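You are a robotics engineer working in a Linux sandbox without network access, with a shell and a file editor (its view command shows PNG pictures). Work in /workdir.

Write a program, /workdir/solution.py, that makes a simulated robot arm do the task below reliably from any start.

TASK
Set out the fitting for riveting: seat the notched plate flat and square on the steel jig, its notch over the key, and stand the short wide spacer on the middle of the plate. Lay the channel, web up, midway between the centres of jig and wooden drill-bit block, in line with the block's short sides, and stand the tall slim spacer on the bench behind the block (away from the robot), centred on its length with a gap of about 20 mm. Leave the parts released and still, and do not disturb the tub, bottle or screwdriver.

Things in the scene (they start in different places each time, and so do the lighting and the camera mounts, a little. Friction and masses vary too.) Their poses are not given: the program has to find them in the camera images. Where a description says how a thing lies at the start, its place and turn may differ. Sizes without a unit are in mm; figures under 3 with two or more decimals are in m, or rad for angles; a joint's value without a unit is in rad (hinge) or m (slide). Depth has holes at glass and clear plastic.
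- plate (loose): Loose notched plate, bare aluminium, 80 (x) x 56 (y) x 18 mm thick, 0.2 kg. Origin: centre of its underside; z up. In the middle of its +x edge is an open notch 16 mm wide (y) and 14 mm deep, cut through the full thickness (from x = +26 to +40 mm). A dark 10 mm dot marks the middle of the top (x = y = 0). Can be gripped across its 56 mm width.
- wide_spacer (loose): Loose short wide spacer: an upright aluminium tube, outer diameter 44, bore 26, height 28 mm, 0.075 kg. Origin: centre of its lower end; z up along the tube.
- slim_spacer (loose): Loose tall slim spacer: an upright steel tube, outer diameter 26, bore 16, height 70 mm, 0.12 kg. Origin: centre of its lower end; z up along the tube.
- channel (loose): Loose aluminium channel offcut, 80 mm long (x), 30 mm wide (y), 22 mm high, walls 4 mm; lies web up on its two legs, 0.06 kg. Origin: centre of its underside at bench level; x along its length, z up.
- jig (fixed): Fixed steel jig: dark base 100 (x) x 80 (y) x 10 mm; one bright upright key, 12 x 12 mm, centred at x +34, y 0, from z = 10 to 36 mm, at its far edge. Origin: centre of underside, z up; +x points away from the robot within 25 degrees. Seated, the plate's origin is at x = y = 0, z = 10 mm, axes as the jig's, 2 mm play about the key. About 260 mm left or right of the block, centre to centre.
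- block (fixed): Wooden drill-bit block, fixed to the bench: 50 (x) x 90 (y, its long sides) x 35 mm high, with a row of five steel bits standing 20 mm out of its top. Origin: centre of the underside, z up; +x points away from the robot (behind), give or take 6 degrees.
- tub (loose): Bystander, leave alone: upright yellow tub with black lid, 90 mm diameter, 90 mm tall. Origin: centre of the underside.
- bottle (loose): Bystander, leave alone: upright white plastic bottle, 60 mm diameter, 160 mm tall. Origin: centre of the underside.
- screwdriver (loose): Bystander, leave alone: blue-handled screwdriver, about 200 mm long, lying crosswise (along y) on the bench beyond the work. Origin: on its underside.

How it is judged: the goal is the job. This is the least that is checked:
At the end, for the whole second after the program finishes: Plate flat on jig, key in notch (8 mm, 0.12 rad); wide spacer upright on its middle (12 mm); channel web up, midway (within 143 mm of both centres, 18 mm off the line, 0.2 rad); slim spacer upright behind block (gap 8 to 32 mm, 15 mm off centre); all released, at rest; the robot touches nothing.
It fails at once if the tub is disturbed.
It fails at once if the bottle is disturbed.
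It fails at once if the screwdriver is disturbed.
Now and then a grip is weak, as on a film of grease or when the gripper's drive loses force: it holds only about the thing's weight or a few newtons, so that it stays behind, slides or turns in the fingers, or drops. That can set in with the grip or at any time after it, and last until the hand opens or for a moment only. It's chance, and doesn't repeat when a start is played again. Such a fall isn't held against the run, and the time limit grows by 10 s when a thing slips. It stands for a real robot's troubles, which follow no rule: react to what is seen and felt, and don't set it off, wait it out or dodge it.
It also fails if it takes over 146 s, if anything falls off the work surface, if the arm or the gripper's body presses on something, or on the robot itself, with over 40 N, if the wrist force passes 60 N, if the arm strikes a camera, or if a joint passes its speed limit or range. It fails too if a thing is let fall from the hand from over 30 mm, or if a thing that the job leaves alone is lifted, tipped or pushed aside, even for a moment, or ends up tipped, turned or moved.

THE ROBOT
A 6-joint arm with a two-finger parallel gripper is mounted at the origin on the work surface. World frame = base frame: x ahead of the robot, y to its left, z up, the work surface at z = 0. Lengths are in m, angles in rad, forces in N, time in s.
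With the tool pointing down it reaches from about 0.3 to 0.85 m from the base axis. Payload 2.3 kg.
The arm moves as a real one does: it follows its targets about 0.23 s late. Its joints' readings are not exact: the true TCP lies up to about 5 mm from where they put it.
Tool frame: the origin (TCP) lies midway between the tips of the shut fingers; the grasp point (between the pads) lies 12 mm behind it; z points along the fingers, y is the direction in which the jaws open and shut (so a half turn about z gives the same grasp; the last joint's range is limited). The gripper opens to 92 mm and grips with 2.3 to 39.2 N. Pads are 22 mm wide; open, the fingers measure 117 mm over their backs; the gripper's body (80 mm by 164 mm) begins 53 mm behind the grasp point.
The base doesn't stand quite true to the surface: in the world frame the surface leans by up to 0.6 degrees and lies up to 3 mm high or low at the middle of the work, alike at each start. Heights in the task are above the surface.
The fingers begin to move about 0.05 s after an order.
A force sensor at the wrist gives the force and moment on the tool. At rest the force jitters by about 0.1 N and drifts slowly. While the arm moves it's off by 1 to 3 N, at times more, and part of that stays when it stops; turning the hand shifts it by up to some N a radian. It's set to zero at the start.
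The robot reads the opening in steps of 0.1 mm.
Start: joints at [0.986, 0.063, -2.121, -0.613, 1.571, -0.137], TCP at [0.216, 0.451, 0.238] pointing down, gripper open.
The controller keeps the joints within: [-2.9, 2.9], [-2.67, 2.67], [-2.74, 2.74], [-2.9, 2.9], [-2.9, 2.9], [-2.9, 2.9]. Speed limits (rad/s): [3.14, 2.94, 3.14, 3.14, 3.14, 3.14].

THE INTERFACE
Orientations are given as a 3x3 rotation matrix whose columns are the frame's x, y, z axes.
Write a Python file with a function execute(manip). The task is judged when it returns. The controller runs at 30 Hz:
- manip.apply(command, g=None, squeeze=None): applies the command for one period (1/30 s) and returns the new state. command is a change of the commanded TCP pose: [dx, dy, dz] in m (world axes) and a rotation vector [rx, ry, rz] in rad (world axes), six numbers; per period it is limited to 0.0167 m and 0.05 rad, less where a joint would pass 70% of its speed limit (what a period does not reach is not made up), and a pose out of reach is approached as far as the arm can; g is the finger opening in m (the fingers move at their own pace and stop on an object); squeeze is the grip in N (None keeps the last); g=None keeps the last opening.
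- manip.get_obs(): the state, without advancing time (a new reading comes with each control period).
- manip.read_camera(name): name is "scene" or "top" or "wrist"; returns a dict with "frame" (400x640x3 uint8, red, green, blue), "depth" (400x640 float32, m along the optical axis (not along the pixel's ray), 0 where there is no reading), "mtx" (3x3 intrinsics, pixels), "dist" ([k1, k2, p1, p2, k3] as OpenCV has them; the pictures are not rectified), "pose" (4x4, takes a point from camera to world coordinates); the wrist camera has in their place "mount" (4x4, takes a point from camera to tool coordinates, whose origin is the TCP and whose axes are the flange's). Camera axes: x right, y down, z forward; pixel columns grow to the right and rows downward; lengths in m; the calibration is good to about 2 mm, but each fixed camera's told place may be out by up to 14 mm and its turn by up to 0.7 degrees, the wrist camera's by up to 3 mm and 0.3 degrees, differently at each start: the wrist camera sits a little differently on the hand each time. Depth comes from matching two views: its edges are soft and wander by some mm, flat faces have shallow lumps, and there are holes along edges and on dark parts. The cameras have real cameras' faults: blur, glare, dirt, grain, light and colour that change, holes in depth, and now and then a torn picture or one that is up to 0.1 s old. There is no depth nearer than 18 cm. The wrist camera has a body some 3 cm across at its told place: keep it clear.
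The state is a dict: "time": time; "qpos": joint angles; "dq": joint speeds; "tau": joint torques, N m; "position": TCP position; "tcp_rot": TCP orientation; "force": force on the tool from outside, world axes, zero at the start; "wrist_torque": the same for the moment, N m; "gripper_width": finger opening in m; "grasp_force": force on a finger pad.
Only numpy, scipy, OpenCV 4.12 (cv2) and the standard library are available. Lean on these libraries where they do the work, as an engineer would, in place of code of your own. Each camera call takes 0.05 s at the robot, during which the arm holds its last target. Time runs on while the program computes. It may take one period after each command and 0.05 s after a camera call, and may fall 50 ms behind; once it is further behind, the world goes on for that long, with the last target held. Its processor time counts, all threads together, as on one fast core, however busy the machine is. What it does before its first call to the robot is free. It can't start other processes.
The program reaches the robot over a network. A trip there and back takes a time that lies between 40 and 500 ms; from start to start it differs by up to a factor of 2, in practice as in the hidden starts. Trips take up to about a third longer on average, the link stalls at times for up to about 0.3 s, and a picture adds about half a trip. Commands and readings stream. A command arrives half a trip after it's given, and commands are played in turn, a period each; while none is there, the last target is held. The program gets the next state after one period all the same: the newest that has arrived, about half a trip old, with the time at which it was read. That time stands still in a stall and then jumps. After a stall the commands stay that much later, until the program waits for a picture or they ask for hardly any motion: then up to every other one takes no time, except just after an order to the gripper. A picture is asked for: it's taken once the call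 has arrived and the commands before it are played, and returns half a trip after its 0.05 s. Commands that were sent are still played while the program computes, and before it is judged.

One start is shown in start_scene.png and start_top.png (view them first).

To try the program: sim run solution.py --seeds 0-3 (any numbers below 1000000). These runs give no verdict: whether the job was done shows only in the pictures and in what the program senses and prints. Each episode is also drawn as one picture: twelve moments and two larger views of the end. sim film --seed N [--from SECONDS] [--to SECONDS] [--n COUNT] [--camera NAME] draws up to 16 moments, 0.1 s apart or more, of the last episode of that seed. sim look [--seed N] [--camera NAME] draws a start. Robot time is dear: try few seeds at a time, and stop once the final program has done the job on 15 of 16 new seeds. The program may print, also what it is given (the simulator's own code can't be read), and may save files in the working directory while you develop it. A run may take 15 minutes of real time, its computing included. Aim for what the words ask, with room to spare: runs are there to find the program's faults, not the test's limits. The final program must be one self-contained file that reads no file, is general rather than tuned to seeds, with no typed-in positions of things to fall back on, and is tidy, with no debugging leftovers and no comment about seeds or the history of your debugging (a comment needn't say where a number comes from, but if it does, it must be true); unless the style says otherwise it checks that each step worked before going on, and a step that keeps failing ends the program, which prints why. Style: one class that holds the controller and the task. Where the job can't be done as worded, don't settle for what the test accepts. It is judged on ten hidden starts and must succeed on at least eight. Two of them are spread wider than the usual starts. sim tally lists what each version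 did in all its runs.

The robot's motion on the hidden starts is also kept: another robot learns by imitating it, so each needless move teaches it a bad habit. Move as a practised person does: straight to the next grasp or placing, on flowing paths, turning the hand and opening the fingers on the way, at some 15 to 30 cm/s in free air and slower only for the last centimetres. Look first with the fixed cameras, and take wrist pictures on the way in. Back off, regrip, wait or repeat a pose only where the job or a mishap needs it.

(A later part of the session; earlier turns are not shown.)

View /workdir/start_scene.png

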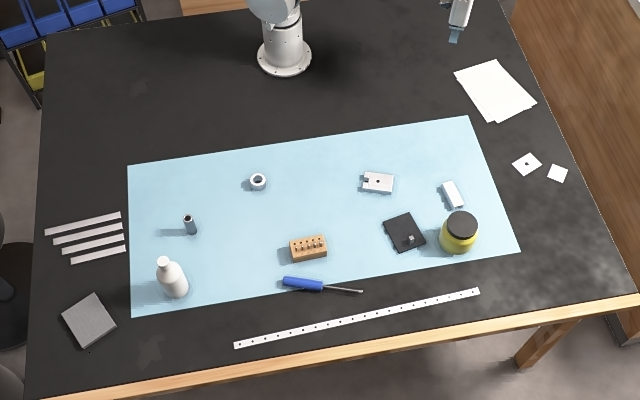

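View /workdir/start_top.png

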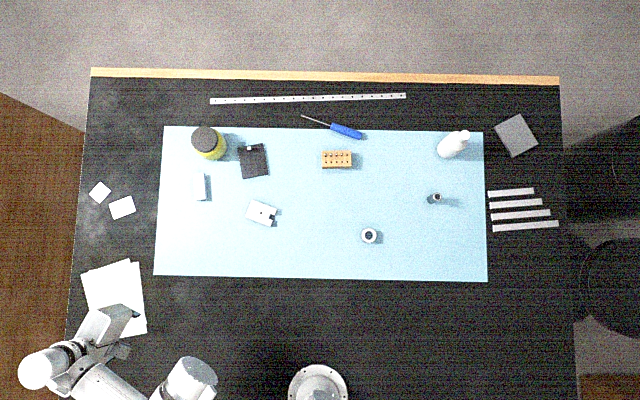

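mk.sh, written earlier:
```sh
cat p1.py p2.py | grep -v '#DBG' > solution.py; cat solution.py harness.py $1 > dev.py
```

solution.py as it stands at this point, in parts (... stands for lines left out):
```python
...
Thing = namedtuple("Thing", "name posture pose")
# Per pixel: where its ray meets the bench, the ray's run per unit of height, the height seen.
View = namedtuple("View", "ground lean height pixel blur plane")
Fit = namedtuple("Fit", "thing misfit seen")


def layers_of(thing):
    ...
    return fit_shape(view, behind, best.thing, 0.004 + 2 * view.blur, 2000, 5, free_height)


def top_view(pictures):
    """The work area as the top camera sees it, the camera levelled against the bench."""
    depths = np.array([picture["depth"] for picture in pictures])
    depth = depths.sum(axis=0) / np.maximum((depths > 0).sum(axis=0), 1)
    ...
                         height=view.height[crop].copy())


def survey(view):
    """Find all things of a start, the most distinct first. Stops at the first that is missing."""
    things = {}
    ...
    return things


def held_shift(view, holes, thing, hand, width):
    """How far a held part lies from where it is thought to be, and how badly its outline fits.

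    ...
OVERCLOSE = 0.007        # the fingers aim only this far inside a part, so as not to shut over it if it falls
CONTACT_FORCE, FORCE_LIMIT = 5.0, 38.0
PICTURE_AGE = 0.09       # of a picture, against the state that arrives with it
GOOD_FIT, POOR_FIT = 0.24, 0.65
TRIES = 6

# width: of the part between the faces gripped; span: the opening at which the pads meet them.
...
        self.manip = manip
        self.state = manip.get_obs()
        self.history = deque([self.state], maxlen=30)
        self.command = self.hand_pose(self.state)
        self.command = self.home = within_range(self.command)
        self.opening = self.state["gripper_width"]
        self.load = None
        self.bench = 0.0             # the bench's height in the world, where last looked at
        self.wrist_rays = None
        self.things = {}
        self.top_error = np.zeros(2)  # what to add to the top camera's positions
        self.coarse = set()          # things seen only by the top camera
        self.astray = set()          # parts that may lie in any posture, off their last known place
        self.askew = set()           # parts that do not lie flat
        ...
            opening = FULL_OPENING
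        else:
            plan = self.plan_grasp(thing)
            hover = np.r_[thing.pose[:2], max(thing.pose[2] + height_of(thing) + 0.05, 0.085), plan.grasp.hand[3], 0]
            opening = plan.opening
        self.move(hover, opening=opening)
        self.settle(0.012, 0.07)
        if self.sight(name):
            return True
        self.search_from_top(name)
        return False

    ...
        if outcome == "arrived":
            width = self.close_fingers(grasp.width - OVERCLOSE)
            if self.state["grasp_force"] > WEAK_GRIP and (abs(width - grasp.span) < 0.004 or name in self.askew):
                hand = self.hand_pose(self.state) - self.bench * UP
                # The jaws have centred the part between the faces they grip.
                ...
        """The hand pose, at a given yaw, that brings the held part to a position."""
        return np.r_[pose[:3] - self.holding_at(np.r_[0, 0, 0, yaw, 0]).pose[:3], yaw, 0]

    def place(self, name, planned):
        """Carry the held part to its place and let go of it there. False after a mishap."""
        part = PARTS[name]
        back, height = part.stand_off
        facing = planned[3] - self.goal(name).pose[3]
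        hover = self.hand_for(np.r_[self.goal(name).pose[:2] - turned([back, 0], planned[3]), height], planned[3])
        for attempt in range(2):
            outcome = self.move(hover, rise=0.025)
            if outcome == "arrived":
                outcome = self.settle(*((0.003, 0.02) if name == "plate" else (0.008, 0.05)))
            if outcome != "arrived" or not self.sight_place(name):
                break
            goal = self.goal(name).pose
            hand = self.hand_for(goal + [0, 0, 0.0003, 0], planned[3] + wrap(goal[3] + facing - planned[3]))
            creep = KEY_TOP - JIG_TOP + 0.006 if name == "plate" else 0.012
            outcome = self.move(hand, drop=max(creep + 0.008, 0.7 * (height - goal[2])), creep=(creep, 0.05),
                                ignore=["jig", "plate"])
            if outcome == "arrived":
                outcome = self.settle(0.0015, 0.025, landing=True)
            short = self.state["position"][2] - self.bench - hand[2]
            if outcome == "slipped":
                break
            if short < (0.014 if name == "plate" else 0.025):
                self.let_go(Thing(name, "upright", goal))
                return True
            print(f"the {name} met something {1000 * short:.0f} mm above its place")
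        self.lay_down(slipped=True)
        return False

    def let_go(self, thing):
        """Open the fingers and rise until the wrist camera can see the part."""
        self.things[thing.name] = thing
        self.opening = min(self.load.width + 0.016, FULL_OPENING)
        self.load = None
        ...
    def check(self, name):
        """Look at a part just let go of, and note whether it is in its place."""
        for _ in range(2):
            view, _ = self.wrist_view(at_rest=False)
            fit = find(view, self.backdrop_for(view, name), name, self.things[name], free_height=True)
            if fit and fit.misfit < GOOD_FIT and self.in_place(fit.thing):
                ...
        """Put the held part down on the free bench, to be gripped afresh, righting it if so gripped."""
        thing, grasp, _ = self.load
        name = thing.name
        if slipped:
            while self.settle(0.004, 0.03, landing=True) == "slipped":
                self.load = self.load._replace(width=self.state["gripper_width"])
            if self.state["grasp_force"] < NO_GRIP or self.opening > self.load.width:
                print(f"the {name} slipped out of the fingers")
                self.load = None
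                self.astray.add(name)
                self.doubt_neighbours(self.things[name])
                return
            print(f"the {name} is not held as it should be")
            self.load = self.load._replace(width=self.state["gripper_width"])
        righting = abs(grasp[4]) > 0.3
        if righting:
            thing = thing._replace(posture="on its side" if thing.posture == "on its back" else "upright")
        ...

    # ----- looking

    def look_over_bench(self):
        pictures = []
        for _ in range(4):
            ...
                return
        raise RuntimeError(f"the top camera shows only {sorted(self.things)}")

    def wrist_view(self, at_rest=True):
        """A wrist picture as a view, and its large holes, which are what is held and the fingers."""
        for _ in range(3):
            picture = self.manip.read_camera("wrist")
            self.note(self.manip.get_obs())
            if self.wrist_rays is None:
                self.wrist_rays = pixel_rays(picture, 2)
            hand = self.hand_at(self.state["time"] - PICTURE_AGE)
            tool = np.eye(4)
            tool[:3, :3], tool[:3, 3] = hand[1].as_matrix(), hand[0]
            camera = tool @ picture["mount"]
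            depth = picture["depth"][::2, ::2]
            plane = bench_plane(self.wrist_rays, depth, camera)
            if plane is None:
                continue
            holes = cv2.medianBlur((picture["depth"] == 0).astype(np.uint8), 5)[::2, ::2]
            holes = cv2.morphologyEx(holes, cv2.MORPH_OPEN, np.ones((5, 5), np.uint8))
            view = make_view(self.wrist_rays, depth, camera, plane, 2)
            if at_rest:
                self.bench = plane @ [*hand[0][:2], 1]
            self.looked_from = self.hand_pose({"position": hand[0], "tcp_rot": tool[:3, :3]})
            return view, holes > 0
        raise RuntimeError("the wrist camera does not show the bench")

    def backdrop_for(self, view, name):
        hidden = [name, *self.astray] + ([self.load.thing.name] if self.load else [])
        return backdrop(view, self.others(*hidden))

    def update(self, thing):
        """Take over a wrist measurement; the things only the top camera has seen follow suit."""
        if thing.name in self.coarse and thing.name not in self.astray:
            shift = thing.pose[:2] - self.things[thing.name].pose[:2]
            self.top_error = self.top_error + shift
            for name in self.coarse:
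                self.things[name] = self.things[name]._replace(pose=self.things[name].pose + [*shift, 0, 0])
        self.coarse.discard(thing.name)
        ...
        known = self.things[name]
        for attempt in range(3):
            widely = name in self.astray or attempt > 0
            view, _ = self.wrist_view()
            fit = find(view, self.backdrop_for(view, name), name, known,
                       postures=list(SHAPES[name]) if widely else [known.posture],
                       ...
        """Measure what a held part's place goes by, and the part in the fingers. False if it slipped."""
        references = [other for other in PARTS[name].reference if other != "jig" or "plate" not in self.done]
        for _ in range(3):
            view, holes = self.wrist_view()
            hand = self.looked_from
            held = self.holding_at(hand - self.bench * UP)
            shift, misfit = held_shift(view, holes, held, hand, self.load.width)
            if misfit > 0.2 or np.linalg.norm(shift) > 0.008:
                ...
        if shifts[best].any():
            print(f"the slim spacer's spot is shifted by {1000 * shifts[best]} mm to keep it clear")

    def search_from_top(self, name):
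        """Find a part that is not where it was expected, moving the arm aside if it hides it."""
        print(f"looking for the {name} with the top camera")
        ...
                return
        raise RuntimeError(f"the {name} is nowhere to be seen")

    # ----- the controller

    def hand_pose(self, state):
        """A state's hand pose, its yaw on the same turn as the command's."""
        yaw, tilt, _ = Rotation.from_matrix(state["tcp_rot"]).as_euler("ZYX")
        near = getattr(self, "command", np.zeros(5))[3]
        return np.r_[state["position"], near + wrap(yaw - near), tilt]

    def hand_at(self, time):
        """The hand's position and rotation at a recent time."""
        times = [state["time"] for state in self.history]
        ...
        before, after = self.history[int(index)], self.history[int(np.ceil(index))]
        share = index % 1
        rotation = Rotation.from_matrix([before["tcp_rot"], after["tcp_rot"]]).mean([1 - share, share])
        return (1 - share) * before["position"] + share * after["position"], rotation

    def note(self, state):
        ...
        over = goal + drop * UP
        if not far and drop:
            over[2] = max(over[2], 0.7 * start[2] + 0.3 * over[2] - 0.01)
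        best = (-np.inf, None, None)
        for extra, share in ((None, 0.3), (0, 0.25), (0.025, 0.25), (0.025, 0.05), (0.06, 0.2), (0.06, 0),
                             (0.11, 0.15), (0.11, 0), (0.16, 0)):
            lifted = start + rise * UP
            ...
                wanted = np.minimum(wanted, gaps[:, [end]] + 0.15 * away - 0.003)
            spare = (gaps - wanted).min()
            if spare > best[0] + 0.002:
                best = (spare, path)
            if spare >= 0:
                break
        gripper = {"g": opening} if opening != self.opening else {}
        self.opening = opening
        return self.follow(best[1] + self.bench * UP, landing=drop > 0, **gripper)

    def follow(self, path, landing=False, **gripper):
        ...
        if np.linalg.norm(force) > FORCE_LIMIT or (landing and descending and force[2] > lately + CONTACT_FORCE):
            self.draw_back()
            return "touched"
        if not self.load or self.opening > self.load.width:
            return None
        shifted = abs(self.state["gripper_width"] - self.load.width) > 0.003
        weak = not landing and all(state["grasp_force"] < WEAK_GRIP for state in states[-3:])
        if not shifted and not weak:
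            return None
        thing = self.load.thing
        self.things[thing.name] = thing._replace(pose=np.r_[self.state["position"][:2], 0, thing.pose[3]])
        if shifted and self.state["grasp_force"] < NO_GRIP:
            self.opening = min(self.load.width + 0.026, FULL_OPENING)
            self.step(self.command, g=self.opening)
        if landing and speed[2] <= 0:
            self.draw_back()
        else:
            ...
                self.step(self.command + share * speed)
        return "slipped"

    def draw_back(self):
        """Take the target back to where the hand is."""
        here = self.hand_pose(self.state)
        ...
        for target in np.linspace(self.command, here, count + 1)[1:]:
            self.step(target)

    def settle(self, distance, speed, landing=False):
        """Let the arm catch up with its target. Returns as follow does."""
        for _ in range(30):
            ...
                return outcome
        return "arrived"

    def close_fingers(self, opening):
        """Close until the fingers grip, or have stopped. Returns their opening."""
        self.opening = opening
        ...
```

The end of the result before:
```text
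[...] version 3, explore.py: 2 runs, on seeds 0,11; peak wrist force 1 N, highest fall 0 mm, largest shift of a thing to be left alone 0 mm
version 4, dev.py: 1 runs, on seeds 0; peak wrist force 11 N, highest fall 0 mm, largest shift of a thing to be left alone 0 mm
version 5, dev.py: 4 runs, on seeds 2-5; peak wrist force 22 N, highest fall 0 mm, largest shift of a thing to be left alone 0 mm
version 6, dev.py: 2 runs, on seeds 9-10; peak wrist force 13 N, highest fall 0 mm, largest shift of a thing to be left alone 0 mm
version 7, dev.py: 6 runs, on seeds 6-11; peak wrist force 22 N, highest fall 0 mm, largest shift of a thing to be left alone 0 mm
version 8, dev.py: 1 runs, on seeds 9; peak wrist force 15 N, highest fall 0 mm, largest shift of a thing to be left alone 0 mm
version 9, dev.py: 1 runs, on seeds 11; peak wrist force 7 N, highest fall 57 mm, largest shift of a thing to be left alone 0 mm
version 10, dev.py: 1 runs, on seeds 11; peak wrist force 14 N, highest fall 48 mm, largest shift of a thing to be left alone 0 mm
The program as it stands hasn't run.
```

View /workdir/pics/part_0_11.png

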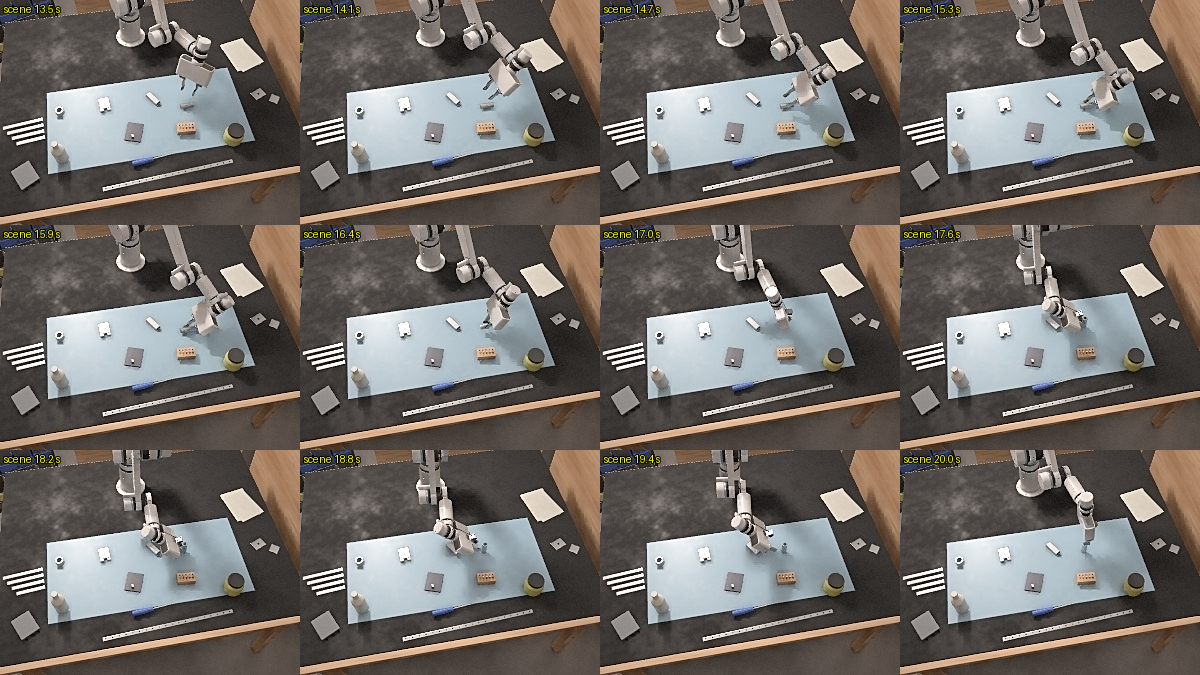

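```bash
cd /workdir; cat > t3.py <<'E'
from solution import *
import pickle
N=("tub","bottle","block","plate","channel","screwdriver","wide spacer","slim spacer","jig")
for s in range(12):
    d=pickle.load(open(f'data/f{s}.pkl','rb'));v=top_view(d['top'][:2]);T=survey(v);out=[]
    vs=top_view(d['scene']);S={};b=backdrop(vs,[])
    for i,n in enumerate(N):
        h=v.height.copy();h.flat[backdrop(v,[T[n]])>0.0005]=np.nan
        f=find(v._replace(height=h),backdrop(v,[T[k] for k in N[:i]]),n,postures=['upright'])
        out.append(f'{n[:4]} {f.misfit:.2f}' if f else f'{n[:4]} -')
    print(s,'false:',' '.join(out));out=[]
    vs=vs._replace(ground=vs.ground)
    for n in N:
        f=find(vs,b,n,postures=['upright'],allowed=(lambda p:np.cos(p[3])>.5 and p[1]>-.45) if n=='jig' else None)
        if f: b=np.maximum(b,backdrop(vs,[f.thing]))
        out.append(f'{n[:4]} {f.misfit:.2f} {((f.thing.pose-T[n].pose)[:2]*1000).round().astype(int)}' if f else f'{n[:4]} -')
    print('   scene:',' '.join(out))
E
OMP_NUM_THREADS=1 python3 t3.py
```

```text
0 false: tub - bott - bloc 0.56 plat 0.55 chan 0.38 scre 0.83 wide 0.61 slim - jig 0.44
   scene: tub 0.20 [-8  3] bott 0.16 [-10  -6] bloc 0.19 [-12  -5] plat 0.25 [-8 -1] chan 0.35 [-11  -6] scre 0.34 [-10  -2] wide 0.43 [-14  -3] slim 0.39 [-18  -7] jig 0.40 [-11  -9]
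1 false: tub - bott - bloc 0.53 plat 0.50 chan 0.41 scre 0.85 wide 0.61 slim - jig 0.51
   scene: tub 0.24 [ 16 -12] bott 0.19 [ 12 -10] bloc 0.31 [ 19 -10] plat 0.27 [  9 -15] chan 0.32 [ 11 -19] scre 0.41 [ 10 -22] wide 0.45 [  8 -10] slim 0.31 [ 16 -10] jig 0.38 [  5 -14]
2 false: tub - bott - bloc 0.54 plat 0.53 chan 0.41 scre 0.78 wide 0.54 slim - jig 0.42
   scene: tub 0.19 [-4  3] bott 0.19 [-9  0] bloc 0.25 [-4  5] plat 0.28 [-5 -2] chan 0.27 [-6 -1] scre 0.46 [-13 -13] wide 0.41 [-11   0] slim 0.27 [-8  1] jig 0.62 [-347  861]
3 false: tub - bott - bloc 0.58 plat 0.50 chan 0.33 scre 0.81 wide - slim - jig 0.41
   scene: tub 0.13 [0 2] bott 0.15 [-3  2] bloc 0.19 [-5 -3] plat 0.30 [-7 -4] chan 0.29 [-4  0] scre 0.40 [-8 14] wide 0.36 [ 1 -1] slim 0.31 [-3  4] jig 0.45 [-421  401]
4 false: tub - bott - bloc 0.57 plat 0.48 chan 0.37 scre 0.86 wide 0.61 slim - jig 0.42
   scene: tub 0.16 [0 0] bott 0.16 [ 9 -6] bloc 0.23 [-3 -3] plat 0.27 [ 1 -3] chan 0.35 [2 2] scre 0.37 [6 2] wide 0.39 [ 1 -3] slim 0.32 [ 1 -6] jig 0.34 [ 3 -5]
5 false: tub - bott - bloc 0.57 plat 0.60 chan 0.31 scre 0.82 wide 0.99 slim - jig 0.39
   scene: tub 0.15 [ 1 -3] bott 0.14 [17 -4] bloc 0.18 [ 2 -2] plat 0.27 [13 -2] chan 0.35 [279 -15] scre 0.66 [  16 -561] wide 0.43 [ 1 -4] slim 0.41 [ 1 -5] jig 0.46 [ 3 -4]
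6 false: tub - bott - bloc 0.52 plat 0.54 chan 0.38 scre 0.85 wide 0.60 slim - jig 0.45
   scene: tub 0.16 [16 -9] bott 0.16 [ 13 -10] bloc 0.21 [ 9 -7] plat 0.32 [ 8 -9] chan 0.26 [10 -9] scre 0.40 [  8 -10] wide 0.35 [ 10 -10] slim 0.38 [  9 -10] jig 0.36 [ 7 -9]
7 false: tub - bott - bloc 0.69 plat 0.57 chan 0.38 scre 0.80 wide 0.62 slim - jig 0.40
   scene: tub 0.18 [17 12] bott 0.16 [5 3] bloc 0.16 [13  4] plat 0.30 [17  8] chan 0.24 [9 7] scre 0.38 [12  4] wide 0.34 [8 6] slim 0.32 [6 3] jig 0.49 [18  8]
8 false: tub - bott - bloc 0.65 plat 0.51 chan 0.39 scre 0.83 wide - slim - jig 0.37
   scene: tub 0.19 [15  5] bott 0.19 [11  8] bloc 0.18 [ 8 10] plat 0.26 [8 5] chan 0.32 [425 350] scre 0.61 [-103   25] wide 0.33 [13  4] slim 0.36 [12  6] jig 0.64 [-472  654]
9 false: tub - bott - bloc 0.67 plat 0.49 chan 0.39 scre 0.63 wide 0.56 slim - jig 0.51
   scene: tub 0.16 [-19  -8] bott 0.15 [-19  -8] bloc 0.22 [-23  -7] plat 0.30 [-26  -4] chan 0.28 [-21  -9] scre 0.41 [-21  -8] wide 0.33 [-25 -10] slim 0.32 [-19  -4] jig 0.44 [-31  -5]
10 false: tub - bott - bloc 0.59 plat 0.51 chan 0.38 scre 0.76 wide 0.50 slim - jig 0.56
   scene: tub 0.17 [ 2 23] bott 0.21 [-1 17] bloc 0.24 [-5 19] plat 0.37 [-13  10] chan 0.32 [ 1 14] scre 0.41 [-3 20] wide 0.48 [ 2 21] slim 0.36 [-1 17] jig 0.45 [6 1]
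11 false: tub - bott - bloc 0.56 plat 0.50 chan 0.33 scre 0.78 wide - slim - jig 0.43
   scene: tub 0.19 [  9 -14] bott 0.13 [ 5 -8] bloc 0.24 [ 6 -9] plat 0.33 [ 8 -8] chan 0.32 [ 9 -8] scre 0.41 [  5 -11] wide 0.39 [ 5 -9] slim 0.32 [  5 -12] jig 0.43 [ 6 -9]
```

```bash
cd /workdir; sh mk.sh; python3 - <<'E'
s=open('solution.py').read()
def R(a,b):
    global s
    assert s.count(a)>=1,a
    s=s.replace(a,b)
def B(a,b,new):
    global s
    i=s.index(a);j=s.index(b,i);s=s[:i]+new+s[j:]
R("def top_view(pictures):\n    \"\"\"The work area as the top camera sees it,","def fixed_view(pictures):\n    \"\"\"The work area as a fixed camera sees it,")
B("def survey(view)","def held_shift",'''def aligned(view, things):
    """A fixed camera's view, shifted to agree with the known places of the big things."""
    shifts = []
    for name in things.keys() & {"block", "tub", "bottle"}:
        known = things[name].pose[:2]
        fit = find(view, backdrop(view, []), name, postures=["upright"],
                   allowed=lambda pose: np.linalg.norm(pose[:2] - known) < 0.07)
        if fit and fit.misfit < 0.35:
            shifts.append(known - fit.thing.pose[:2])
    return view._replace(ground=view.ground + np.median(shifts, axis=0)) if shifts else view


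def survey(view, known):
    """Add to the known things those that the view shows, seeking the most distinct first."""
    things = dict(known)
    behind = backdrop(view, things.values())

    def faces_away(pose):
        return np.cos(pose[3]) > 0.5

    def beside_block(pose):
        return ("block" in things and faces_away(pose)
                and abs(np.linalg.norm(pose[:2] - things["block"].pose[:2]) - 0.26) < 0.07)

    def in_reach(pose):
        return np.linalg.norm(pose[:2]) < 0.9

    rules = {"block": faces_away, "jig": beside_block, **dict.fromkeys(PARTS, in_reach)}
    for name in ("tub", "bottle", "block", "screwdriver", "plate", "channel", "wide spacer",
                 "slim spacer", "jig"):
        if name in things:
            continue
        fit = find(view, behind, name, postures=["upright"], allowed=rules.get(name))
        if fit and fit.misfit < (FAR_FIT if name != "slim spacer" else POOR_FIT):
            things[name] = fit.thing
            behind = np.maximum(behind, backdrop(view, [fit.thing]))
    return things


''')
R("GOOD_FIT, POOR_FIT = 0.24, 0.65\n","")
R('''Fit = namedtuple("Fit", "thing misfit seen")
''','''# misfit: the heights left unexplained, as a share of the thing's; seen: the share of it in view.
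Fit = namedtuple("Fit", "thing misfit seen")
GOOD_FIT, FAR_FIT, POOR_FIT = 0.24, 0.48, 0.65
''')
B("    def look_over_bench","    def wrist_view",'''    def fixed_look(self, camera, count):
        view = fixed_view([self.manip.read_camera(camera) for _ in range(count)])
        self.note(self.manip.get_obs())
        return view and aligned(view, self.things)

    def look_over_bench(self):
        """Find everything with the top camera, and what that misses with the scene camera."""
        for camera, count in (("top", 2), ("top", 4), ("scene", 3), ("top", 4), ("scene", 4)):
            view = self.fixed_look(camera, count)
            if view:
                self.things = survey(view, self.things)
            missing = SHAPES.keys() - self.things.keys() - {"screwdriver"}
            if not missing:
                self.coarse = set(self.things)
                return
        raise RuntimeError(f"the fixed cameras do not show the {', '.join(sorted(missing))}")

''')
B("    def search_from_top","    # ----- the controller",'''    def search(self, name):
        """Find a part that is not where it was expected, moving the arm aside if it hides it."""
        print(f"looking for the {name} with the fixed cameras")
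        for aside, camera in itertools.product((False, True), ("top", "scene")):
            if aside and camera == "top":
                self.move(self.home)
                self.settle(0.02, 0.1)
            view = self.fixed_look(camera, 3)
            fit = view and find(view, backdrop(view, self.others(name)), name, postures=list(SHAPES[name]),
                                allowed=lambda pose: np.linalg.norm(pose[:2]) < 0.9, free_height=True)
            if fit and fit.misfit < (POOR_FIT if aside else 0.4):
                self.things[name] = fit.thing
                self.astray.add(name)
                return
        raise RuntimeError(f"the {name} is nowhere to be seen")

''')
R("self.search_from_top(name)","self.search(name)")
R("        self.top_error = np.zeros(2)  # what to add to the top camera's positions\n","")
R("            self.top_error = self.top_error + shift\n","")
R("seen only by the top camera","seen only by the fixed cameras");R("only the top camera has seen","only the fixed cameras have seen")
R('''        self.command = self.hand_pose(self.state)
        self.command = self.home = within_range(self.command)
''','''        self.command = np.zeros(5)
        self.command = self.home = within_range(self.hand_pose(self.state["position"], self.state["tcp_rot"]))
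''')
B("    def hand_pose","    def hand_at",'''    def hand_pose(self, position, rotation):
        """A position and rotation as a hand pose, its yaw on the same turn as the target's."""
        yaw, tilt, _ = Rotation.from_matrix(rotation).as_euler("ZYX")
        return np.r_[position, self.command[3] + wrap(yaw - self.command[3]), tilt]

    def hand_now(self):
        return self.hand_pose(self.state["position"], self.state["tcp_rot"])

''')
R("self.hand_pose(self.state)","self.hand_now()")
R('''(1 - share) * before["position"] + share * after["position"], rotation''','''(1 - share) * before["position"] + share * after["position"], rotation.as_matrix()''')
B("    def wrist_view","    def backdrop_for",'''    def wrist_view(self, at_rest=True):
        """A wrist picture: the view, its large holes (the fingers and their load), the hand pose."""
        for _ in range(3):
            picture = self.manip.read_camera("wrist")
            self.note(self.manip.get_obs())
            if self.wrist_rays is None:
                self.wrist_rays = pixel_rays(picture, 2)
            position, rotation = self.hand_at(self.state["time"] - PICTURE_AGE)
            camera = np.block([[rotation, position[:, None]], [0, 0, 0, 1]]) @ picture["mount"]
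            depth = picture["depth"][::2, ::2]
            plane = bench_plane(self.wrist_rays, depth, camera)
            if plane is None:
                continue
            if at_rest:
                self.bench = plane @ [*position[:2], 1]
            holes = cv2.medianBlur((picture["depth"] == 0).astype(np.uint8), 5)[::2, ::2]
            holes = cv2.morphologyEx(holes, cv2.MORPH_OPEN, np.ones((5, 5), np.uint8)) > 0
            view = make_view(self.wrist_rays, depth, camera, plane, 2)
            return view, holes, self.hand_pose(position, rotation)
        raise RuntimeError("the wrist camera does not show the bench")

''')
R("view, _ = self.wrist_view(at_rest=False)","view = self.wrist_view(at_rest=False)[0]")
R("view, _ = self.wrist_view()","view = self.wrist_view()[0]")
R('''            view, holes = self.wrist_view()
            hand = self.looked_from
''','''            view, holes, hand = self.wrist_view()
''')
R("0.05, 0.085)","0.05, 0.105)")
B("    def place(","    def let_go",'''    def place(self, name, planned):
        """Carry the held part to its place and let go of it there. False after a mishap."""
        back, height = PARTS[name].stand_off
        goal = self.goal(name).pose
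        facing = planned[3] - goal[3]
        hover = self.hand_for(np.r_[goal[:2] - turned([back, 0], goal[3]), height], planned[3])
        for _ in range(2):
            outcome = self.move(hover, rise=0.025 * (self.command[2] < hover[2] - 0.03))
            if outcome == "arrived":
                outcome = self.settle(*((0.003, 0.02) if name == "plate" else (0.008, 0.05)))
            if outcome == "slipped" and self.holding_firmly():
                continue
            if outcome != "arrived" or not self.sight_place(name):
                break
            goal = self.goal(name).pose
            hand = self.hand_for(goal, planned[3] + wrap(goal[3] + facing - planned[3]))
            creep = KEY_TOP - JIG_TOP + 0.006 if name == "plate" else 0.012
            outcome = self.move(hand, drop=max(creep + 0.008, 0.7 * (height - goal[2])), creep=(creep, 0.05),
                                ignore=["jig", "plate"])
            if outcome == "arrived":
                outcome = self.settle(0.0015, 0.025, landing=True)
            if outcome == "slipped":
                break
            short = self.state["position"][2] - self.bench - hand[2]
            if short < (0.014 if name == "plate" else 0.025):
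                self.let_go(Thing(name, "upright", goal))
                return True
            print(f"the {name} met something {1000 * short:.0f} mm above its place")
        self.lay_down(slipped=True)
        return False

''')
B("        if slipped:\n","        righting =",'''        if slipped:
            self.holding_firmly()
            if self.empty_handed():
                print(f"the {name} slipped out of the fingers")
                self.load = None
                self.astray.add(name)
                self.doubt_neighbours(self.things[name])
                return
            print(f"putting the {name} down to grip it afresh")
            self.load = self.load._replace(width=self.state["gripper_width"])
''')
R('''        if not self.load or self.opening > self.load.width:
            return None
''','''        if not self.load:
            return None
''')
R('''        if shifted and self.state["grasp_force"] < NO_GRIP:
''','''        if self.empty_handed():
''')
R("if landing and speed[2] <= 0:","if landing and descending:")
R('''    def draw_back(self):''','''    def empty_handed(self):
        """Whether the part that was gripped has left the fingers."""
        closed_in = self.state["gripper_width"] < self.load.width - 0.003
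        return self.opening > self.load.width or (closed_in and self.state["grasp_force"] < NO_GRIP)

    def holding_firmly(self):
        """Let the arm come to a stop, and say whether the grip is then as it was at first."""
        for _ in range(20):
            if self.empty_handed() or self.caught_up(0.005, 0.04):
                break
            self.step(self.command)
        return (not self.empty_handed() and self.state["grasp_force"] > WEAK_GRIP
                and abs(self.state["gripper_width"] - self.load.width) < 0.001)

    def draw_back(self):''')
B("    def settle(","    def close_fingers",'''    def caught_up(self, distance, speed):
        error = self.hand_now() - self.command
        earlier = self.history[-min(3, len(self.history))]
        moved = np.linalg.norm(self.state["position"] - earlier["position"])
        return (np.linalg.norm(error[:3]) < distance and np.linalg.norm(error[3:]) < 6 * distance
                and moved <= speed * (self.state["time"] - earlier["time"]))

    def settle(self, distance, speed, landing=False):
        """Let the arm catch up with its target. Returns as follow does."""
        for _ in range(20 if landing else 35):
            if self.caught_up(distance, speed):
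                return "arrived"
            self.step(self.command)
            outcome = self.mishap(landing, True, np.zeros(5))
            if outcome:
                return outcome
        if not landing and not self.caught_up(0.004, np.inf) and self.caught_up(np.inf, 0.01):
            # The robot has dropped part of the motion, at the edge of its reach or its speed.
            self.command = self.hand_now()
        return "arrived"

''')
R("        best = (-np.inf, None, None)\n","        best = (-np.inf, None, None)\n")
R('''                best = (spare, path)
            if spare >= 0:
                break
''','''                best = (spare, path, gaps)
            if spare >= 0:
                break
        _, path, gaps = best
        for thing, gap in zip(obstacles, gaps):
            if thing.name not in PARTS and gap.min() < min(gap[0], gap[-1], 0) - 0.003:
                raise RuntimeError(f"there is no way past the {thing.name}")
''')
R("self.follow(best[1] +","self.follow(path +")
open('solution.py','w').write(s)
s=open('harness.py').read()
open('mk.sh','w').write('cat solution.py harness.py $1 > dev.py\n')
E
mkdir -p old; mv p1.py p2.py old/; sed -n '/^# The task/,$p' solution.py; awk 'length>110{print FILENAME": "FNR": "length}' solution.py
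```

```text
# The task

# length: None if round; grip: the fingertips' height over the part's underside; turns: the yaws
# that leave the part the same; reference: what its place is measured from; stand_off: how far
# short of that place the hand looks at it, and how high the part is then; tolerance: m, rad.
Part = namedtuple("Part", "grip turns reference stand_off tolerance")
ANY_TURN = np.radians(np.arange(0, 360, 15))
PARTS = {
    "plate": Part(0.005, [0], ["jig"], (0.025, 0.062), (0.004, 0.06)),
    "wide spacer": Part(0.009, ANY_TURN, ["plate"], (0.030, 0.070), (0.006, np.pi)),
    "channel": Part(0.007, [0, np.pi], ["jig", "block"], (0.0, 0.090), (0.006, 0.09)),
    "slim spacer": Part(0.040, ANY_TURN, ["block"], (0.070, 0.082), (0.007, np.pi)),
}
SIZES = {("plate", "upright"): (0.080, 0.056),
         ("wide spacer", "upright"): (0.044, 0.044), ("wide spacer", "on its side"): (0.028, 0.044),
         ("slim spacer", "upright"): (0.026, 0.026), ("slim spacer", "on its side"): (0.070, 0.026),
         ("channel", "upright"): (0.080, 0.030), ("channel", "on its side"): (0.022, 0.080),
         ("channel", "on its back"): (0.030, 0.080)}
JIG_TOP, KEY_TOP = 0.010, 0.036
SPACER_SPOT = np.array([0.025 + 0.020 + 0.013, 0])   # from the block: half its width, gap, radius
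FULL_OPENING = 0.092
SQUEEZE = 22.0
WEAK_GRIP, NO_GRIP = 0.45 * SQUEEZE, 0.3
OVERCLOSE = 0.007        # the fingers aim only this far inside a part, so as not to shut over it if it falls
CONTACT_FORCE, FORCE_LIMIT = 5.0, 38.0
PICTURE_AGE = 0.09       # of a picture, against the state that arrives with it
TRIES = 6

# width: of the part between the faces gripped; span: the opening at which the pads meet them.
Grasp = namedtuple("Grasp", "hand width span cost")
AWKWARD = 250            # the cost of a grasp from which a part cannot go straight to its place
# place: the hand pose at the part's place, or None if the part is to be put down elsewhere first.
Plan = namedtuple("Plan", "grasp opening place room")
# A held part: as it lay, the hand pose that gripped it (height above the bench), the grip's width.
Load = namedtuple("Load", "thing hand width")


class RivetingSetup:
    """Drives the arm and sets out the four parts."""

    def __init__(self, manip):
        self.manip = manip
        self.state = manip.get_obs()
        self.history = deque([self.state], maxlen=30)
        self.command = np.zeros(5)
        self.command = self.home = within_range(self.hand_pose(self.state["position"], self.state["tcp_rot"]))
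        self.opening = self.state["gripper_width"]
        self.load = None
        self.bench = 0.0             # the bench's height in the world, where last looked at
        self.wrist_rays = None
        self.things = {}
        self.coarse = set()          # things seen only by the fixed cameras
        self.astray = set()          # parts that may lie in any posture, off their last known place
        self.askew = set()           # parts that do not lie flat
        self.done = set()
        self.doubted = set()         # placed parts that a falling one may have struck
        self.spacer_spot = SPACER_SPOT

    # ----- the job

    def run(self):
        self.look_over_bench()
        tries = dict.fromkeys(PARTS, 0)
        while len(self.done) < len(PARTS):
            name = self.next_part()
            tries[name] += 1
            if tries[name] > TRIES:
                raise RuntimeError(f"the {name} is not in place after {TRIES} tries")
            self.handle(name)
            if len(self.done) == len(PARTS):
                self.done -= self.doubted
                self.astray |= self.doubted
                self.doubted = set()
        self.settle(0.002, 0.01)

    def handle(self, name):
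        """One try: pick a part up and put it in its place, or down where it can be gripped better."""
        if not self.approach(name):
            return
        thing = self.things[name]
        if self.in_place(thing):
            self.done.add(name)
            return
        plan = self.plan_grasp(thing)
        if not self.pick(thing, plan):
            return
        if plan.place is None or self.room_at_goal(name) < 0.002:
            self.lay_down()
        elif self.place(name, plan.place):
            self.check(name)

    def next_part(self):
        """The first part of the shortest round, among those that have room to be moved now."""
        todo = [name for name in PARTS if name not in self.done]
        ready = [name for name in todo if name != "wide spacer" or "plate" in self.done]
        lost = [name for name in ready if name in self.astray]
        if lost:
            return lost[0]
        goals = {name: self.goal(name).pose[:2] for name in todo}

        def length(order):
            stops = [xy for name in order for xy in (self.things[name].pose[:2], goals[name])]
            return np.linalg.norm(np.diff([self.command[:2], *stops], axis=0), axis=1).sum()

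        rounds = [order for order in itertools.permutations(todo) if order[0] in ready
                  and not ("plate" in todo and "wide spacer" in order[:order.index("plate")])]
        firsts = list(dict.fromkeys(order[0] for order in sorted(rounds, key=length)))
        rooms = {}
        for name in firsts:
            plan = self.plan_grasp(self.things[name])
            rooms[name] = min(plan.room, self.room_at_goal(name), 0.004 if plan.place is None else np.inf)
            if rooms[name] > 0.008:
                break
        return max(rooms, key=rooms.get)

    def goal(self, name):
        """The part as it should end up."""
        jig, block = self.things["jig"].pose, self.things["block"].pose
        if name == "plate":
            pose = np.r_[jig[:2], JIG_TOP, jig[3]]
        elif name == "wide spacer":
            plate = self.things["plate"] if "plate" in self.done else self.goal("plate")
            pose = np.r_[plate.pose[:2], JIG_TOP + height_of(plate), plate.pose[3]]
        elif name == "channel":
            pose = np.r_[(jig[:2] + block[:2]) / 2, 0, block[3]]
        else:
            pose = np.r_[block[:2] + turned(self.spacer_spot, block[3]), 0, block[3]]
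        return Thing(name, "upright", pose)

    # ----- choosing how to grip

    def grasps(self, thing):
        """Yield the ways to grip a part; the awkward ones serve only to move it into the open."""
        part = PARTS[thing.name]
        length, width = SIZES[thing.name, thing.posture]

        def grasp(along, aside, height, turn, tilt, across, cost, skew=0.0):
            xy = thing.pose[:2] + turned([along, aside], thing.pose[3])
            hand = np.r_[xy, thing.pose[2] + height, thing.pose[3] + turn + skew, tilt]
            return Grasp(hand, across, (across + 0.015 * abs(np.sin(skew))) / np.cos(skew), cost)

        if thing.posture != "upright":
            middle = max(height_of(thing) / 2 - 0.008, 0.013)
            slides = (0, 0.018, -0.018) if length > 0.06 else (0,)
            for slide, side in itertools.product(slides, (1, -1)):
                yield grasp(slide - 0.0085, 0, middle, (side < 0) * np.pi, side * np.pi / 4, width, 300 * abs(slide))
            for turn, shift in itertools.product((0, np.pi), (0, 0.006, -0.006)):
                yield grasp(shift, 0, 0.007, turn, 0, width, AWKWARD + 300 * abs(shift))
                yield grasp(0, shift, 0.007, turn + np.pi / 2, 0, length, AWKWARD + 300 * abs(shift))
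            return
        for extra in (0, 0.005, 0.009) if thing.name in self.askew else (0,):
            height, cost = part.grip + extra, 2000 * extra + AWKWARD * (thing.name in self.askew)
            if part.turns is ANY_TURN:
                for turn in part.turns:
                    yield grasp(0, 0, height, turn, 0, width, cost)
                continue
            # The pads' edges can hold a part at a skew, which bridges the gap in the last joint's range.
            skews = (0,) if len(part.turns) > 1 else (0, 0.1, -0.1, 0.2, -0.2, 0.3, -0.3, 0.38, -0.38)
            for turn, skew, slide in itertools.product(part.turns, skews, (0, 0.013, -0.013, 0.026, -0.026)):
                yield grasp(slide, 0, height, turn, 0, width, cost + 200 * abs(skew) + 300 * abs(slide), skew)
            for turn, side in itertools.product((np.pi / 2, -np.pi / 2), (1, -1)):
                yield grasp(0, side * (width / 2 - 0.012), height, turn, 0, length, 2000 * extra + AWKWARD)

    def plan_grasp(self, thing):
        """The grasp, and the placing that goes with it, with enough room and the least turning."""
        name, part = thing.name, PARTS[thing.name]
        goal = self.goal(name)
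        overhead = np.linalg.norm(thing.pose[:2] - self.command[:2]) < 0.04
        options = []
        for grasp in self.grasps(thing):
            pick = within_range(grasp.hand)
            if pick is not None:
                cost = grasp.cost + (4 if overhead else 1) * (pick[3] - self.command[3]) ** 2
                options += [(cost + extra, grasp._replace(hand=pick), min(grasp.span + play, FULL_OPENING))
                            for play, extra in ((0.026, 0), (0.014, 20))]

        best, plan = np.inf, None
        for cost, grasp, opening in sorted(options, key=lambda option: option[0]):
            if cost > best:
                break
            pick, place = grasp.hand, None
            room = self.room(pick, opening, name)
            if thing.posture == "upright" and grasp.cost < AWKWARD:
                # Of the turns that leave the part the same, the one with the camera on the far side.
                yaw = goal.pose[3] + min(wrap(pick[3] - thing.pose[3] + np.array(part.turns)), key=abs)
                xy = goal.pose[:2] + turned(pick[:2] - thing.pose[:2], yaw - pick[3])
                place = within_range(np.r_[xy, goal.pose[2] + part.grip, yaw, 0])
                if place is None:
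                    continue
                cost += (place[3] - pick[3]) ** 2
                room = min(room, self.room(place, grasp.span + 0.016, name, "jig", "plate"))
            cost += 3e6 * max(0.014 - room, 0) ** 2 + 1000 * (room < 0.002)
            if cost < best:
                best, plan = cost, Plan(grasp, opening, place, room)
        if plan is None:
            raise RuntimeError(f"the {name} is out of reach")
        return plan

    def room_at_goal(self, name):
        points = body_points(self.goal(name))
        return min(distance_to(other, points).min() for other in self.others(name, *PARTS[name].reference)
                   if other.name in PARTS)

    def others(self, *names):
        return [thing for name, thing in self.things.items() if name not in names]

    def gaps(self, hands, points, obstacles):
        """For each obstacle and hand pose (height above the bench), the points' least distance."""
        hands = np.asarray(hands)
        points = points @ rotation_of(hands).as_matrix().transpose(0, 2, 1) + hands[:, None, :3]
        return np.array([distance_to(thing, points).min(axis=1) for thing in obstacles])

    def room(self, hand, opening, *ignored):
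        return self.gaps([hand], hand_points(opening), self.others(*ignored)).min()

    def load_points(self):
        """Points on the held part, in the tool frame."""
        thing, hand, _ = self.load
        return rotation_of(hand).inv().apply(body_points(thing) - hand[:3])

    # ----- picking and placing

    def approach(self, name):
        """Come in over a part, opening the fingers, and measure it. False if it has to be sought."""
        thing = self.things[name]
        if name in self.astray:
            hover = np.r_[thing.pose[:2], 0.15, self.command[3], 0]
            hover = next(pose for pose in (within_range(hover), within_range(hover * [1, 1, 1, 0, 0]), self.home)
                         if pose is not None)
            opening = FULL_OPENING
        else:
            plan = self.plan_grasp(thing)
            hover = np.r_[thing.pose[:2], max(thing.pose[2] + height_of(thing) + 0.05, 0.105), plan.grasp.hand[3], 0]
            opening = plan.opening
        self.move(hover, opening=opening)
        self.settle(0.012, 0.07)
        if self.sight(name):
            return True
        self.search(name)
        return False

    def pick(self, thing, plan):
        """Descend on a part and grip it. False, with the fingers open again, if that fails."""
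        name, grasp = thing.name, plan.grasp
        if plan.room < 0:
            raise RuntimeError(f"there is no room to grip the {name}")
        depth = thing.pose[2] + height_of(thing) - grasp.hand[2]
        outcome = self.move(grasp.hand, drop=max(depth, 0.01) + 0.022, creep=(0.012, 0.08),
                            opening=plan.opening, ignore=[name])
        if outcome == "arrived":
            outcome = self.settle(0.008, 0.09, landing=True)
        if outcome == "arrived":
            width = self.close_fingers(grasp.width - OVERCLOSE)
            if self.state["grasp_force"] > WEAK_GRIP and (abs(width - grasp.span) < 0.004 or name in self.askew):
                hand = self.hand_now() - self.bench * UP
                # The jaws have centred the part between the faces they grip.
                along = hand[3] + wrap(thing.pose[3] - hand[3], np.pi / 2) * (grasp.span > grasp.width)
                centre = hand[:2] + turned([turned(thing.pose[:2] - hand[:2], -along)[0], 0], along)
                self.load = Load(thing._replace(pose=np.r_[centre, thing.pose[2:]]), hand, width)
                return True
        print(f"no firm grip on the {name}")
        self.open_fingers(plan.opening)
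        self.astray.add(name)
        return False

    def holding_at(self, hand):
        """The held part as it is when the hand, pointing down, has the given pose."""
        thing, grasp, _ = self.load
        turn = hand[3] - grasp[3]
        xy = hand[:2] + turned(thing.pose[:2] - grasp[:2], turn)
        return thing._replace(pose=np.r_[xy, thing.pose[2] + hand[2] - grasp[2], thing.pose[3] + turn])

    def hand_for(self, pose, yaw):
        """The hand pose, at a given yaw, that brings the held part to a position."""
        return np.r_[pose[:3] - self.holding_at(np.r_[0, 0, 0, yaw, 0]).pose[:3], yaw, 0]

    def place(self, name, planned):
        """Carry the held part to its place and let go of it there. False after a mishap."""
        back, height = PARTS[name].stand_off
        goal = self.goal(name).pose
        facing = planned[3] - goal[3]
        hover = self.hand_for(np.r_[goal[:2] - turned([back, 0], goal[3]), height], planned[3])
        for _ in range(2):
            outcome = self.move(hover, rise=0.025 * (self.command[2] < hover[2] - 0.03))
            if outcome == "arrived":
                outcome = self.settle(*((0.003, 0.02) if name == "plate" else (0.008, 0.05)))
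            if outcome == "slipped" and self.holding_firmly():
                continue
            if outcome != "arrived" or not self.sight_place(name):
                break
            goal = self.goal(name).pose
            hand = self.hand_for(goal, planned[3] + wrap(goal[3] + facing - planned[3]))
< truncated lines 293-422 >
....state["time"] - PICTURE_AGE)
            camera = np.block([[rotation, position[:, None]], [0, 0, 0, 1]]) @ picture["mount"]
            depth = picture["depth"][::2, ::2]
            plane = bench_plane(self.wrist_rays, depth, camera)
            if plane is None:
                continue
            if at_rest:
                self.bench = plane @ [*position[:2], 1]
            holes = cv2.medianBlur((picture["depth"] == 0).astype(np.uint8), 5)[::2, ::2]
            holes = cv2.morphologyEx(holes, cv2.MORPH_OPEN, np.ones((5, 5), np.uint8)) > 0
            view = make_view(self.wrist_rays, depth, camera, plane, 2)
            return view, holes, self.hand_pose(position, rotation)
        raise RuntimeError("the wrist camera does not show the bench")

    def backdrop_for(self, view, name):
        hidden = [name, *self.astray] + ([self.load.thing.name] if self.load else [])
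        return backdrop(view, self.others(*hidden))

    def update(self, thing):
        """Take over a wrist measurement; the things only the fixed cameras have seen follow suit."""
        if thing.name in self.coarse and thing.name not in self.astray:
            shift = thing.pose[:2] - self.things[thing.name].pose[:2]
            for name in self.coarse:
                self.things[name] = self.things[name]._replace(pose=self.things[name].pose + [*shift, 0, 0])
        self.coarse.discard(thing.name)
        self.things[thing.name] = thing

    def sight(self, name):
        """Measure a part that lies beneath the hand."""
        known = self.things[name]
        for attempt in range(3):
            widely = name in self.astray or attempt > 0
            view = self.wrist_view()[0]
            fit = find(view, self.backdrop_for(view, name), name, known,
                       postures=list(SHAPES[name]) if widely else [known.posture],
                       allowed=lambda pose: np.linalg.norm(pose[:2] - known.pose[:2]) < (0.2 if widely else 0.05),
                       free_height=widely or known.pose[2] > 0)
            if fit and fit.misfit < (GOOD_FIT if attempt < 2 else POOR_FIT):
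                pose = fit.thing.pose * [1, 1, fit.thing.pose[2] > 0.003, 1]
                self.update(fit.thing._replace(pose=pose))
                if np.linalg.norm(pose[:2] - known.pose[:2]) > 0.04:
                    self.doubt_neighbours(fit.thing)
                self.astray.discard(name)
                self.askew.discard(name)
                if fit.misfit >= GOOD_FIT:
                    self.askew.add(name)
                return True
        return False

    def sight_place(self, name):
        """Measure what a held part's place goes by, and the part in the fingers. False if it slipped."""
        references = [other for other in PARTS[name].reference if other != "jig" or "plate" not in self.done]
        for _ in range(3):
            view, holes, hand = self.wrist_view()
            held = self.holding_at(hand - self.bench * UP)
            shift, misfit = held_shift(view, holes, held, hand, self.load.width)
            if misfit > 0.2 or np.linalg.norm(shift) > 0.008:
                continue
            missing = []
            for reference in references:
                fit = find(view, self.backdrop_for(view, reference), reference, self.things[reference])
                if fit and fit.misfit < GOOD_FIT:
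                    self.update(fit.thing)
                elif reference in self.coarse:
                    missing.append(reference)
            if not missing:
                thing, grasp, _ = self.load
                pose = thing.pose + [*turned(shift, grasp[3] - hand[3]), 0, 0]
                self.load = self.load._replace(thing=thing._replace(pose=pose))
                if name == "slim spacer":
                    self.choose_spacer_spot(view)
                return True
        return False

    def choose_spacer_spot(self, view):
        """Shift the slim spacer's spot by as little as keeps it off whatever lies behind the block."""
        block = self.things["block"].pose
        raised = cv2.medianBlur(((view.height > 0.003) & (view.height < 0.04)).astype(np.uint8), 3) > 0
        points = view.ground[raised] + view.lean[raised] * view.height[raised, None]
        points = turned(points - block[:2], -block[3]) - SPACER_SPOT
        points = points[(points[:, 0] > -0.02) & (np.linalg.norm(points, axis=1) < 0.04)]
        shifts = np.mgrid[-8:6, -8:9].reshape(2, -1).T * 0.001
        room = cdist(shifts, points).min(axis=1, initial=1.0) - SIZES["slim spacer", "upright"][0] / 2
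        best = np.argmin(np.linalg.norm(shifts * [1, 1.5], axis=1) + 5 * np.maximum(0.006 - room, 0))
        if room[best] < 0.002:
            raise RuntimeError("there is no room for the slim spacer behind the block")
        self.spacer_spot = SPACER_SPOT + shifts[best]
        if shifts[best].any():
            print(f"the slim spacer's spot is shifted by {1000 * shifts[best]} mm to keep it clear")

    def search(self, name):
        """Find a part that is not where it was expected, moving the arm aside if it hides it."""
        print(f"looking for the {name} with the fixed cameras")
        for aside, camera in itertools.product((False, True), ("top", "scene")):
            if aside and camera == "top":
                self.move(self.home)
                self.settle(0.02, 0.1)
            view = self.fixed_look(camera, 3)
            fit = view and find(view, backdrop(view, self.others(name)), name, postures=list(SHAPES[name]),
                                allowed=lambda pose: np.linalg.norm(pose[:2]) < 0.9, free_height=True)
            if fit and fit.misfit < (POOR_FIT if aside else 0.4):
                self.things[name] = fit.thing
                self.astray.add(name)
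                return
        raise RuntimeError(f"the {name} is nowhere to be seen")

    # ----- the controller

    def hand_pose(self, position, rotation):
        """A position and rotation as a hand pose, its yaw on the same turn as the target's."""
        yaw, tilt, _ = Rotation.from_matrix(rotation).as_euler("ZYX")
        return np.r_[position, self.command[3] + wrap(yaw - self.command[3]), tilt]

    def hand_now(self):
        return self.hand_pose(self.state["position"], self.state["tcp_rot"])

    def hand_at(self, time):
        """The hand's position and rotation at a recent time."""
        times = [state["time"] for state in self.history]
        index = np.interp(time, times, range(len(times)))
        before, after = self.history[int(index)], self.history[int(np.ceil(index))]
        share = index % 1
        rotation = Rotation.from_matrix([before["tcp_rot"], after["tcp_rot"]]).mean([1 - share, share])
        return (1 - share) * before["position"] + share * after["position"], rotation.as_matrix()

    def note(self, state):
        self.state = state
        if state["time"] > self.history[-1]["time"]:
            self.history.append(state)

    def step(self, target, **gripper):
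        turn = (rotation_of(target) * rotation_of(self.command).inv()).as_rotvec()
        self.note(self.manip.apply(np.r_[target[:3] - self.command[:3], turn], **gripper))
        self.command = target

    def move(self, goal, rise=0.0, drop=0.0, creep=(0.0, APPROACH_SPEED), opening=None, ignore=()):
        """Go to a hand pose (height above the bench) by the lowest path that is clear.

        The path first goes up by rise, and ends going down by drop, the last stretch of that
        (creep: its length and speed) slowly.
        """
        opening = self.opening if opening is None else opening
        points = hand_points(self.load.width if self.load else max(opening, self.opening))
        if self.load:
            points = np.vstack([points, self.load_points()])
            ignore = [*ignore, self.load.thing.name]
        obstacles = self.others(*ignore)
        start = self.command - self.bench * UP
        far = np.linalg.norm(goal[:2] - start[:2]) > 0.1
        speeds = np.array([0.2, *[TRAVEL_SPEED if far else APPROACH_SPEED] * 3, APPROACH_SPEED, creep[1]])
        over = goal + drop * UP
        if not far and drop:
            over[2] = max(over[2], 0.7 * start[2] + 0.3 * over[2] - 0.01)
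        best = (-np.inf, None, None)
        for extra, share in ((None, 0.3), (0, 0.25), (0.025, 0.25), (0.025, 0.05), (0.06, 0.2), (0.06, 0),
                             (0.11, 0.15), (0.11, 0), (0.16, 0)):
            lifted = start + rise * UP
            middle = [lifted + (over - lifted) * part for part in (share, 1 - share)]
            if extra is not None:
                middle[0][2] = middle[1][2] = max(lifted[2], over[2]) + extra
            path = flowing([start, lifted, *middle, over, goal + creep[0] * UP, goal], speeds, 0.43 if far else 0.3)
            samples = np.vstack([start, path[::2], goal])
            gaps = self.gaps(samples, points, obstacles)
            wanted = np.full(gaps.shape, MARGIN)
            for end in (0, -1):
                away = np.linalg.norm(samples[:, :2] - samples[end, :2], axis=1)
                wanted = np.minimum(wanted, gaps[:, [end]] + 0.15 * away - 0.003)
            spare = (gaps - wanted).min()
            if spare > best[0] + 0.002:
                best = (spare, path, gaps)
            if spare >= 0:
                break
        _, path, gaps = best
        for thing, gap in zip(obstacles, gaps):
            if thing.name not in PARTS and gap.min() < min(gap[0], gap[-1], 0) - 0.003:
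                raise RuntimeError(f"there is no way past the {thing.name}")
        gripper = {"g": opening} if opening != self.opening else {}
        self.opening = opening
        return self.follow(path + self.bench * UP, landing=drop > 0, **gripper)

    def follow(self, path, landing=False, **gripper):
        """Play a path; a landing one feels for contact near its end.

        Returns "arrived", "touched" or "slipped".
        """
        for target in path:
            speed = target - self.command
            self.step(target, **gripper)
            gripper = {}
            descending = speed[2] < 0 and target[2] < path[-1, 2] + 0.05
            outcome = self.mishap(landing, descending, speed)
            if outcome:
                return outcome
        return "arrived"

    def mishap(self, landing, descending, speed):
        """Stop the arm and say why, if it has met something or its hold on a part is failing."""
        force, states = self.state["force"], list(self.history)
        lately = max(state["force"][2] for state in states[-16:-7] or states)
        if np.linalg.norm(force) > FORCE_LIMIT or (landing and descending and force[2] > lately + CONTACT_FORCE):
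            self.draw_back()
            return "touched"
        if not self.load:
            return None
        shifted = abs(self.state["gripper_width"] - self.load.width) > 0.003
        weak = not landing and all(state["grasp_force"] < WEAK_GRIP for state in states[-3:])
        if not shifted and not weak:
            return None
        thing = self.load.thing
        self.things[thing.name] = thing._replace(pose=np.r_[self.state["position"][:2], 0, thing.pose[3]])
        if self.empty_handed():
            self.opening = min(self.load.width + 0.026, FULL_OPENING)
            self.step(self.command, g=self.opening)
        if landing and descending:
            self.draw_back()
        else:
            for share in np.linspace(1, 0, 7)[1:]:
                self.step(self.command + share * speed)
        return "slipped"

    def empty_handed(self):
        """Whether the part that was gripped has left the fingers."""
        closed_in = self.state["gripper_width"] < self.load.width - 0.003
        return self.opening > self.load.width or (closed_in and self.state["grasp_force"] < NO_GRIP)

    def holding_firmly(self):
        """Let the arm come to a stop, and say whether the grip is then as it was at first."""
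        for _ in range(20):
            if self.empty_handed() or self.caught_up(0.005, 0.04):
                break
            self.step(self.command)
        return (not self.empty_handed() and self.state["grasp_force"] > WEAK_GRIP
                and abs(self.state["gripper_width"] - self.load.width) < 0.001)

    def draw_back(self):
        """Take the target back to where the hand is."""
        here = self.hand_now()
        away = here - self.command
        count = int(np.ceil(max(np.linalg.norm(away[:3]) / 0.012, np.linalg.norm(away[3:]) / 0.04, 1)))
        for target in np.linspace(self.command, here, count + 1)[1:]:
            self.step(target)

    def caught_up(self, distance, speed):
        error = self.hand_now() - self.command
        earlier = self.history[-min(3, len(self.history))]
        moved = np.linalg.norm(self.state["position"] - earlier["position"])
        return (np.linalg.norm(error[:3]) < distance and np.linalg.norm(error[3:]) < 6 * distance
                and moved <= speed * (self.state["time"] - earlier["time"]))

    def settle(self, distance, speed, landing=False):
        """Let the arm catch up with its target. Returns as follow does."""
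        for _ in range(20 if landing else 35):
            if self.caught_up(distance, speed):
                return "arrived"
            self.step(self.command)
            outcome = self.mishap(landing, True, np.zeros(5))
            if outcome:
                return outcome
        if not landing and not self.caught_up(0.004, np.inf) and self.caught_up(np.inf, 0.01):
            # The robot has dropped part of the motion, at the edge of its reach or its speed.
            self.command = self.hand_now()
        return "arrived"

    def close_fingers(self, opening):
        """Close until the fingers grip, or have stopped. Returns their opening."""
        self.opening = opening
        before = self.state["gripper_width"]
        self.step(self.command, g=opening, squeeze=SQUEEZE)
        for _ in range(60):
            self.step(self.command)
            count = 2 if self.state["grasp_force"] > WEAK_GRIP else 5
            widths = [state["gripper_width"] for state in self.history][-count:]
            if widths[-1] < before - 0.002 and np.ptp(widths) < 0.0005:
                break
        return self.state["gripper_width"]

    def open_fingers(self, opening):
        self.opening = opening
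        before = self.state["gripper_width"]
        self.step(self.command, g=opening)
        for _ in range(30):
            if self.state["gripper_width"] > min(before + 0.001, opening - 0.002):
                break
            self.step(self.command)


def execute(manip):
    try:
        RivetingSetup(manip).run()
    except RuntimeError as error:
        print(f"stopped: {error}")
solution.py: 293: 111
solution.py: 585: 117
solution.py: 667: 113
solution.py: 672: 117
solution.py: 693: 113
solution.py: 798: 117
solution.py: 896: 114
solution.py: 1021: 116
solution.py: 1060: 113
```

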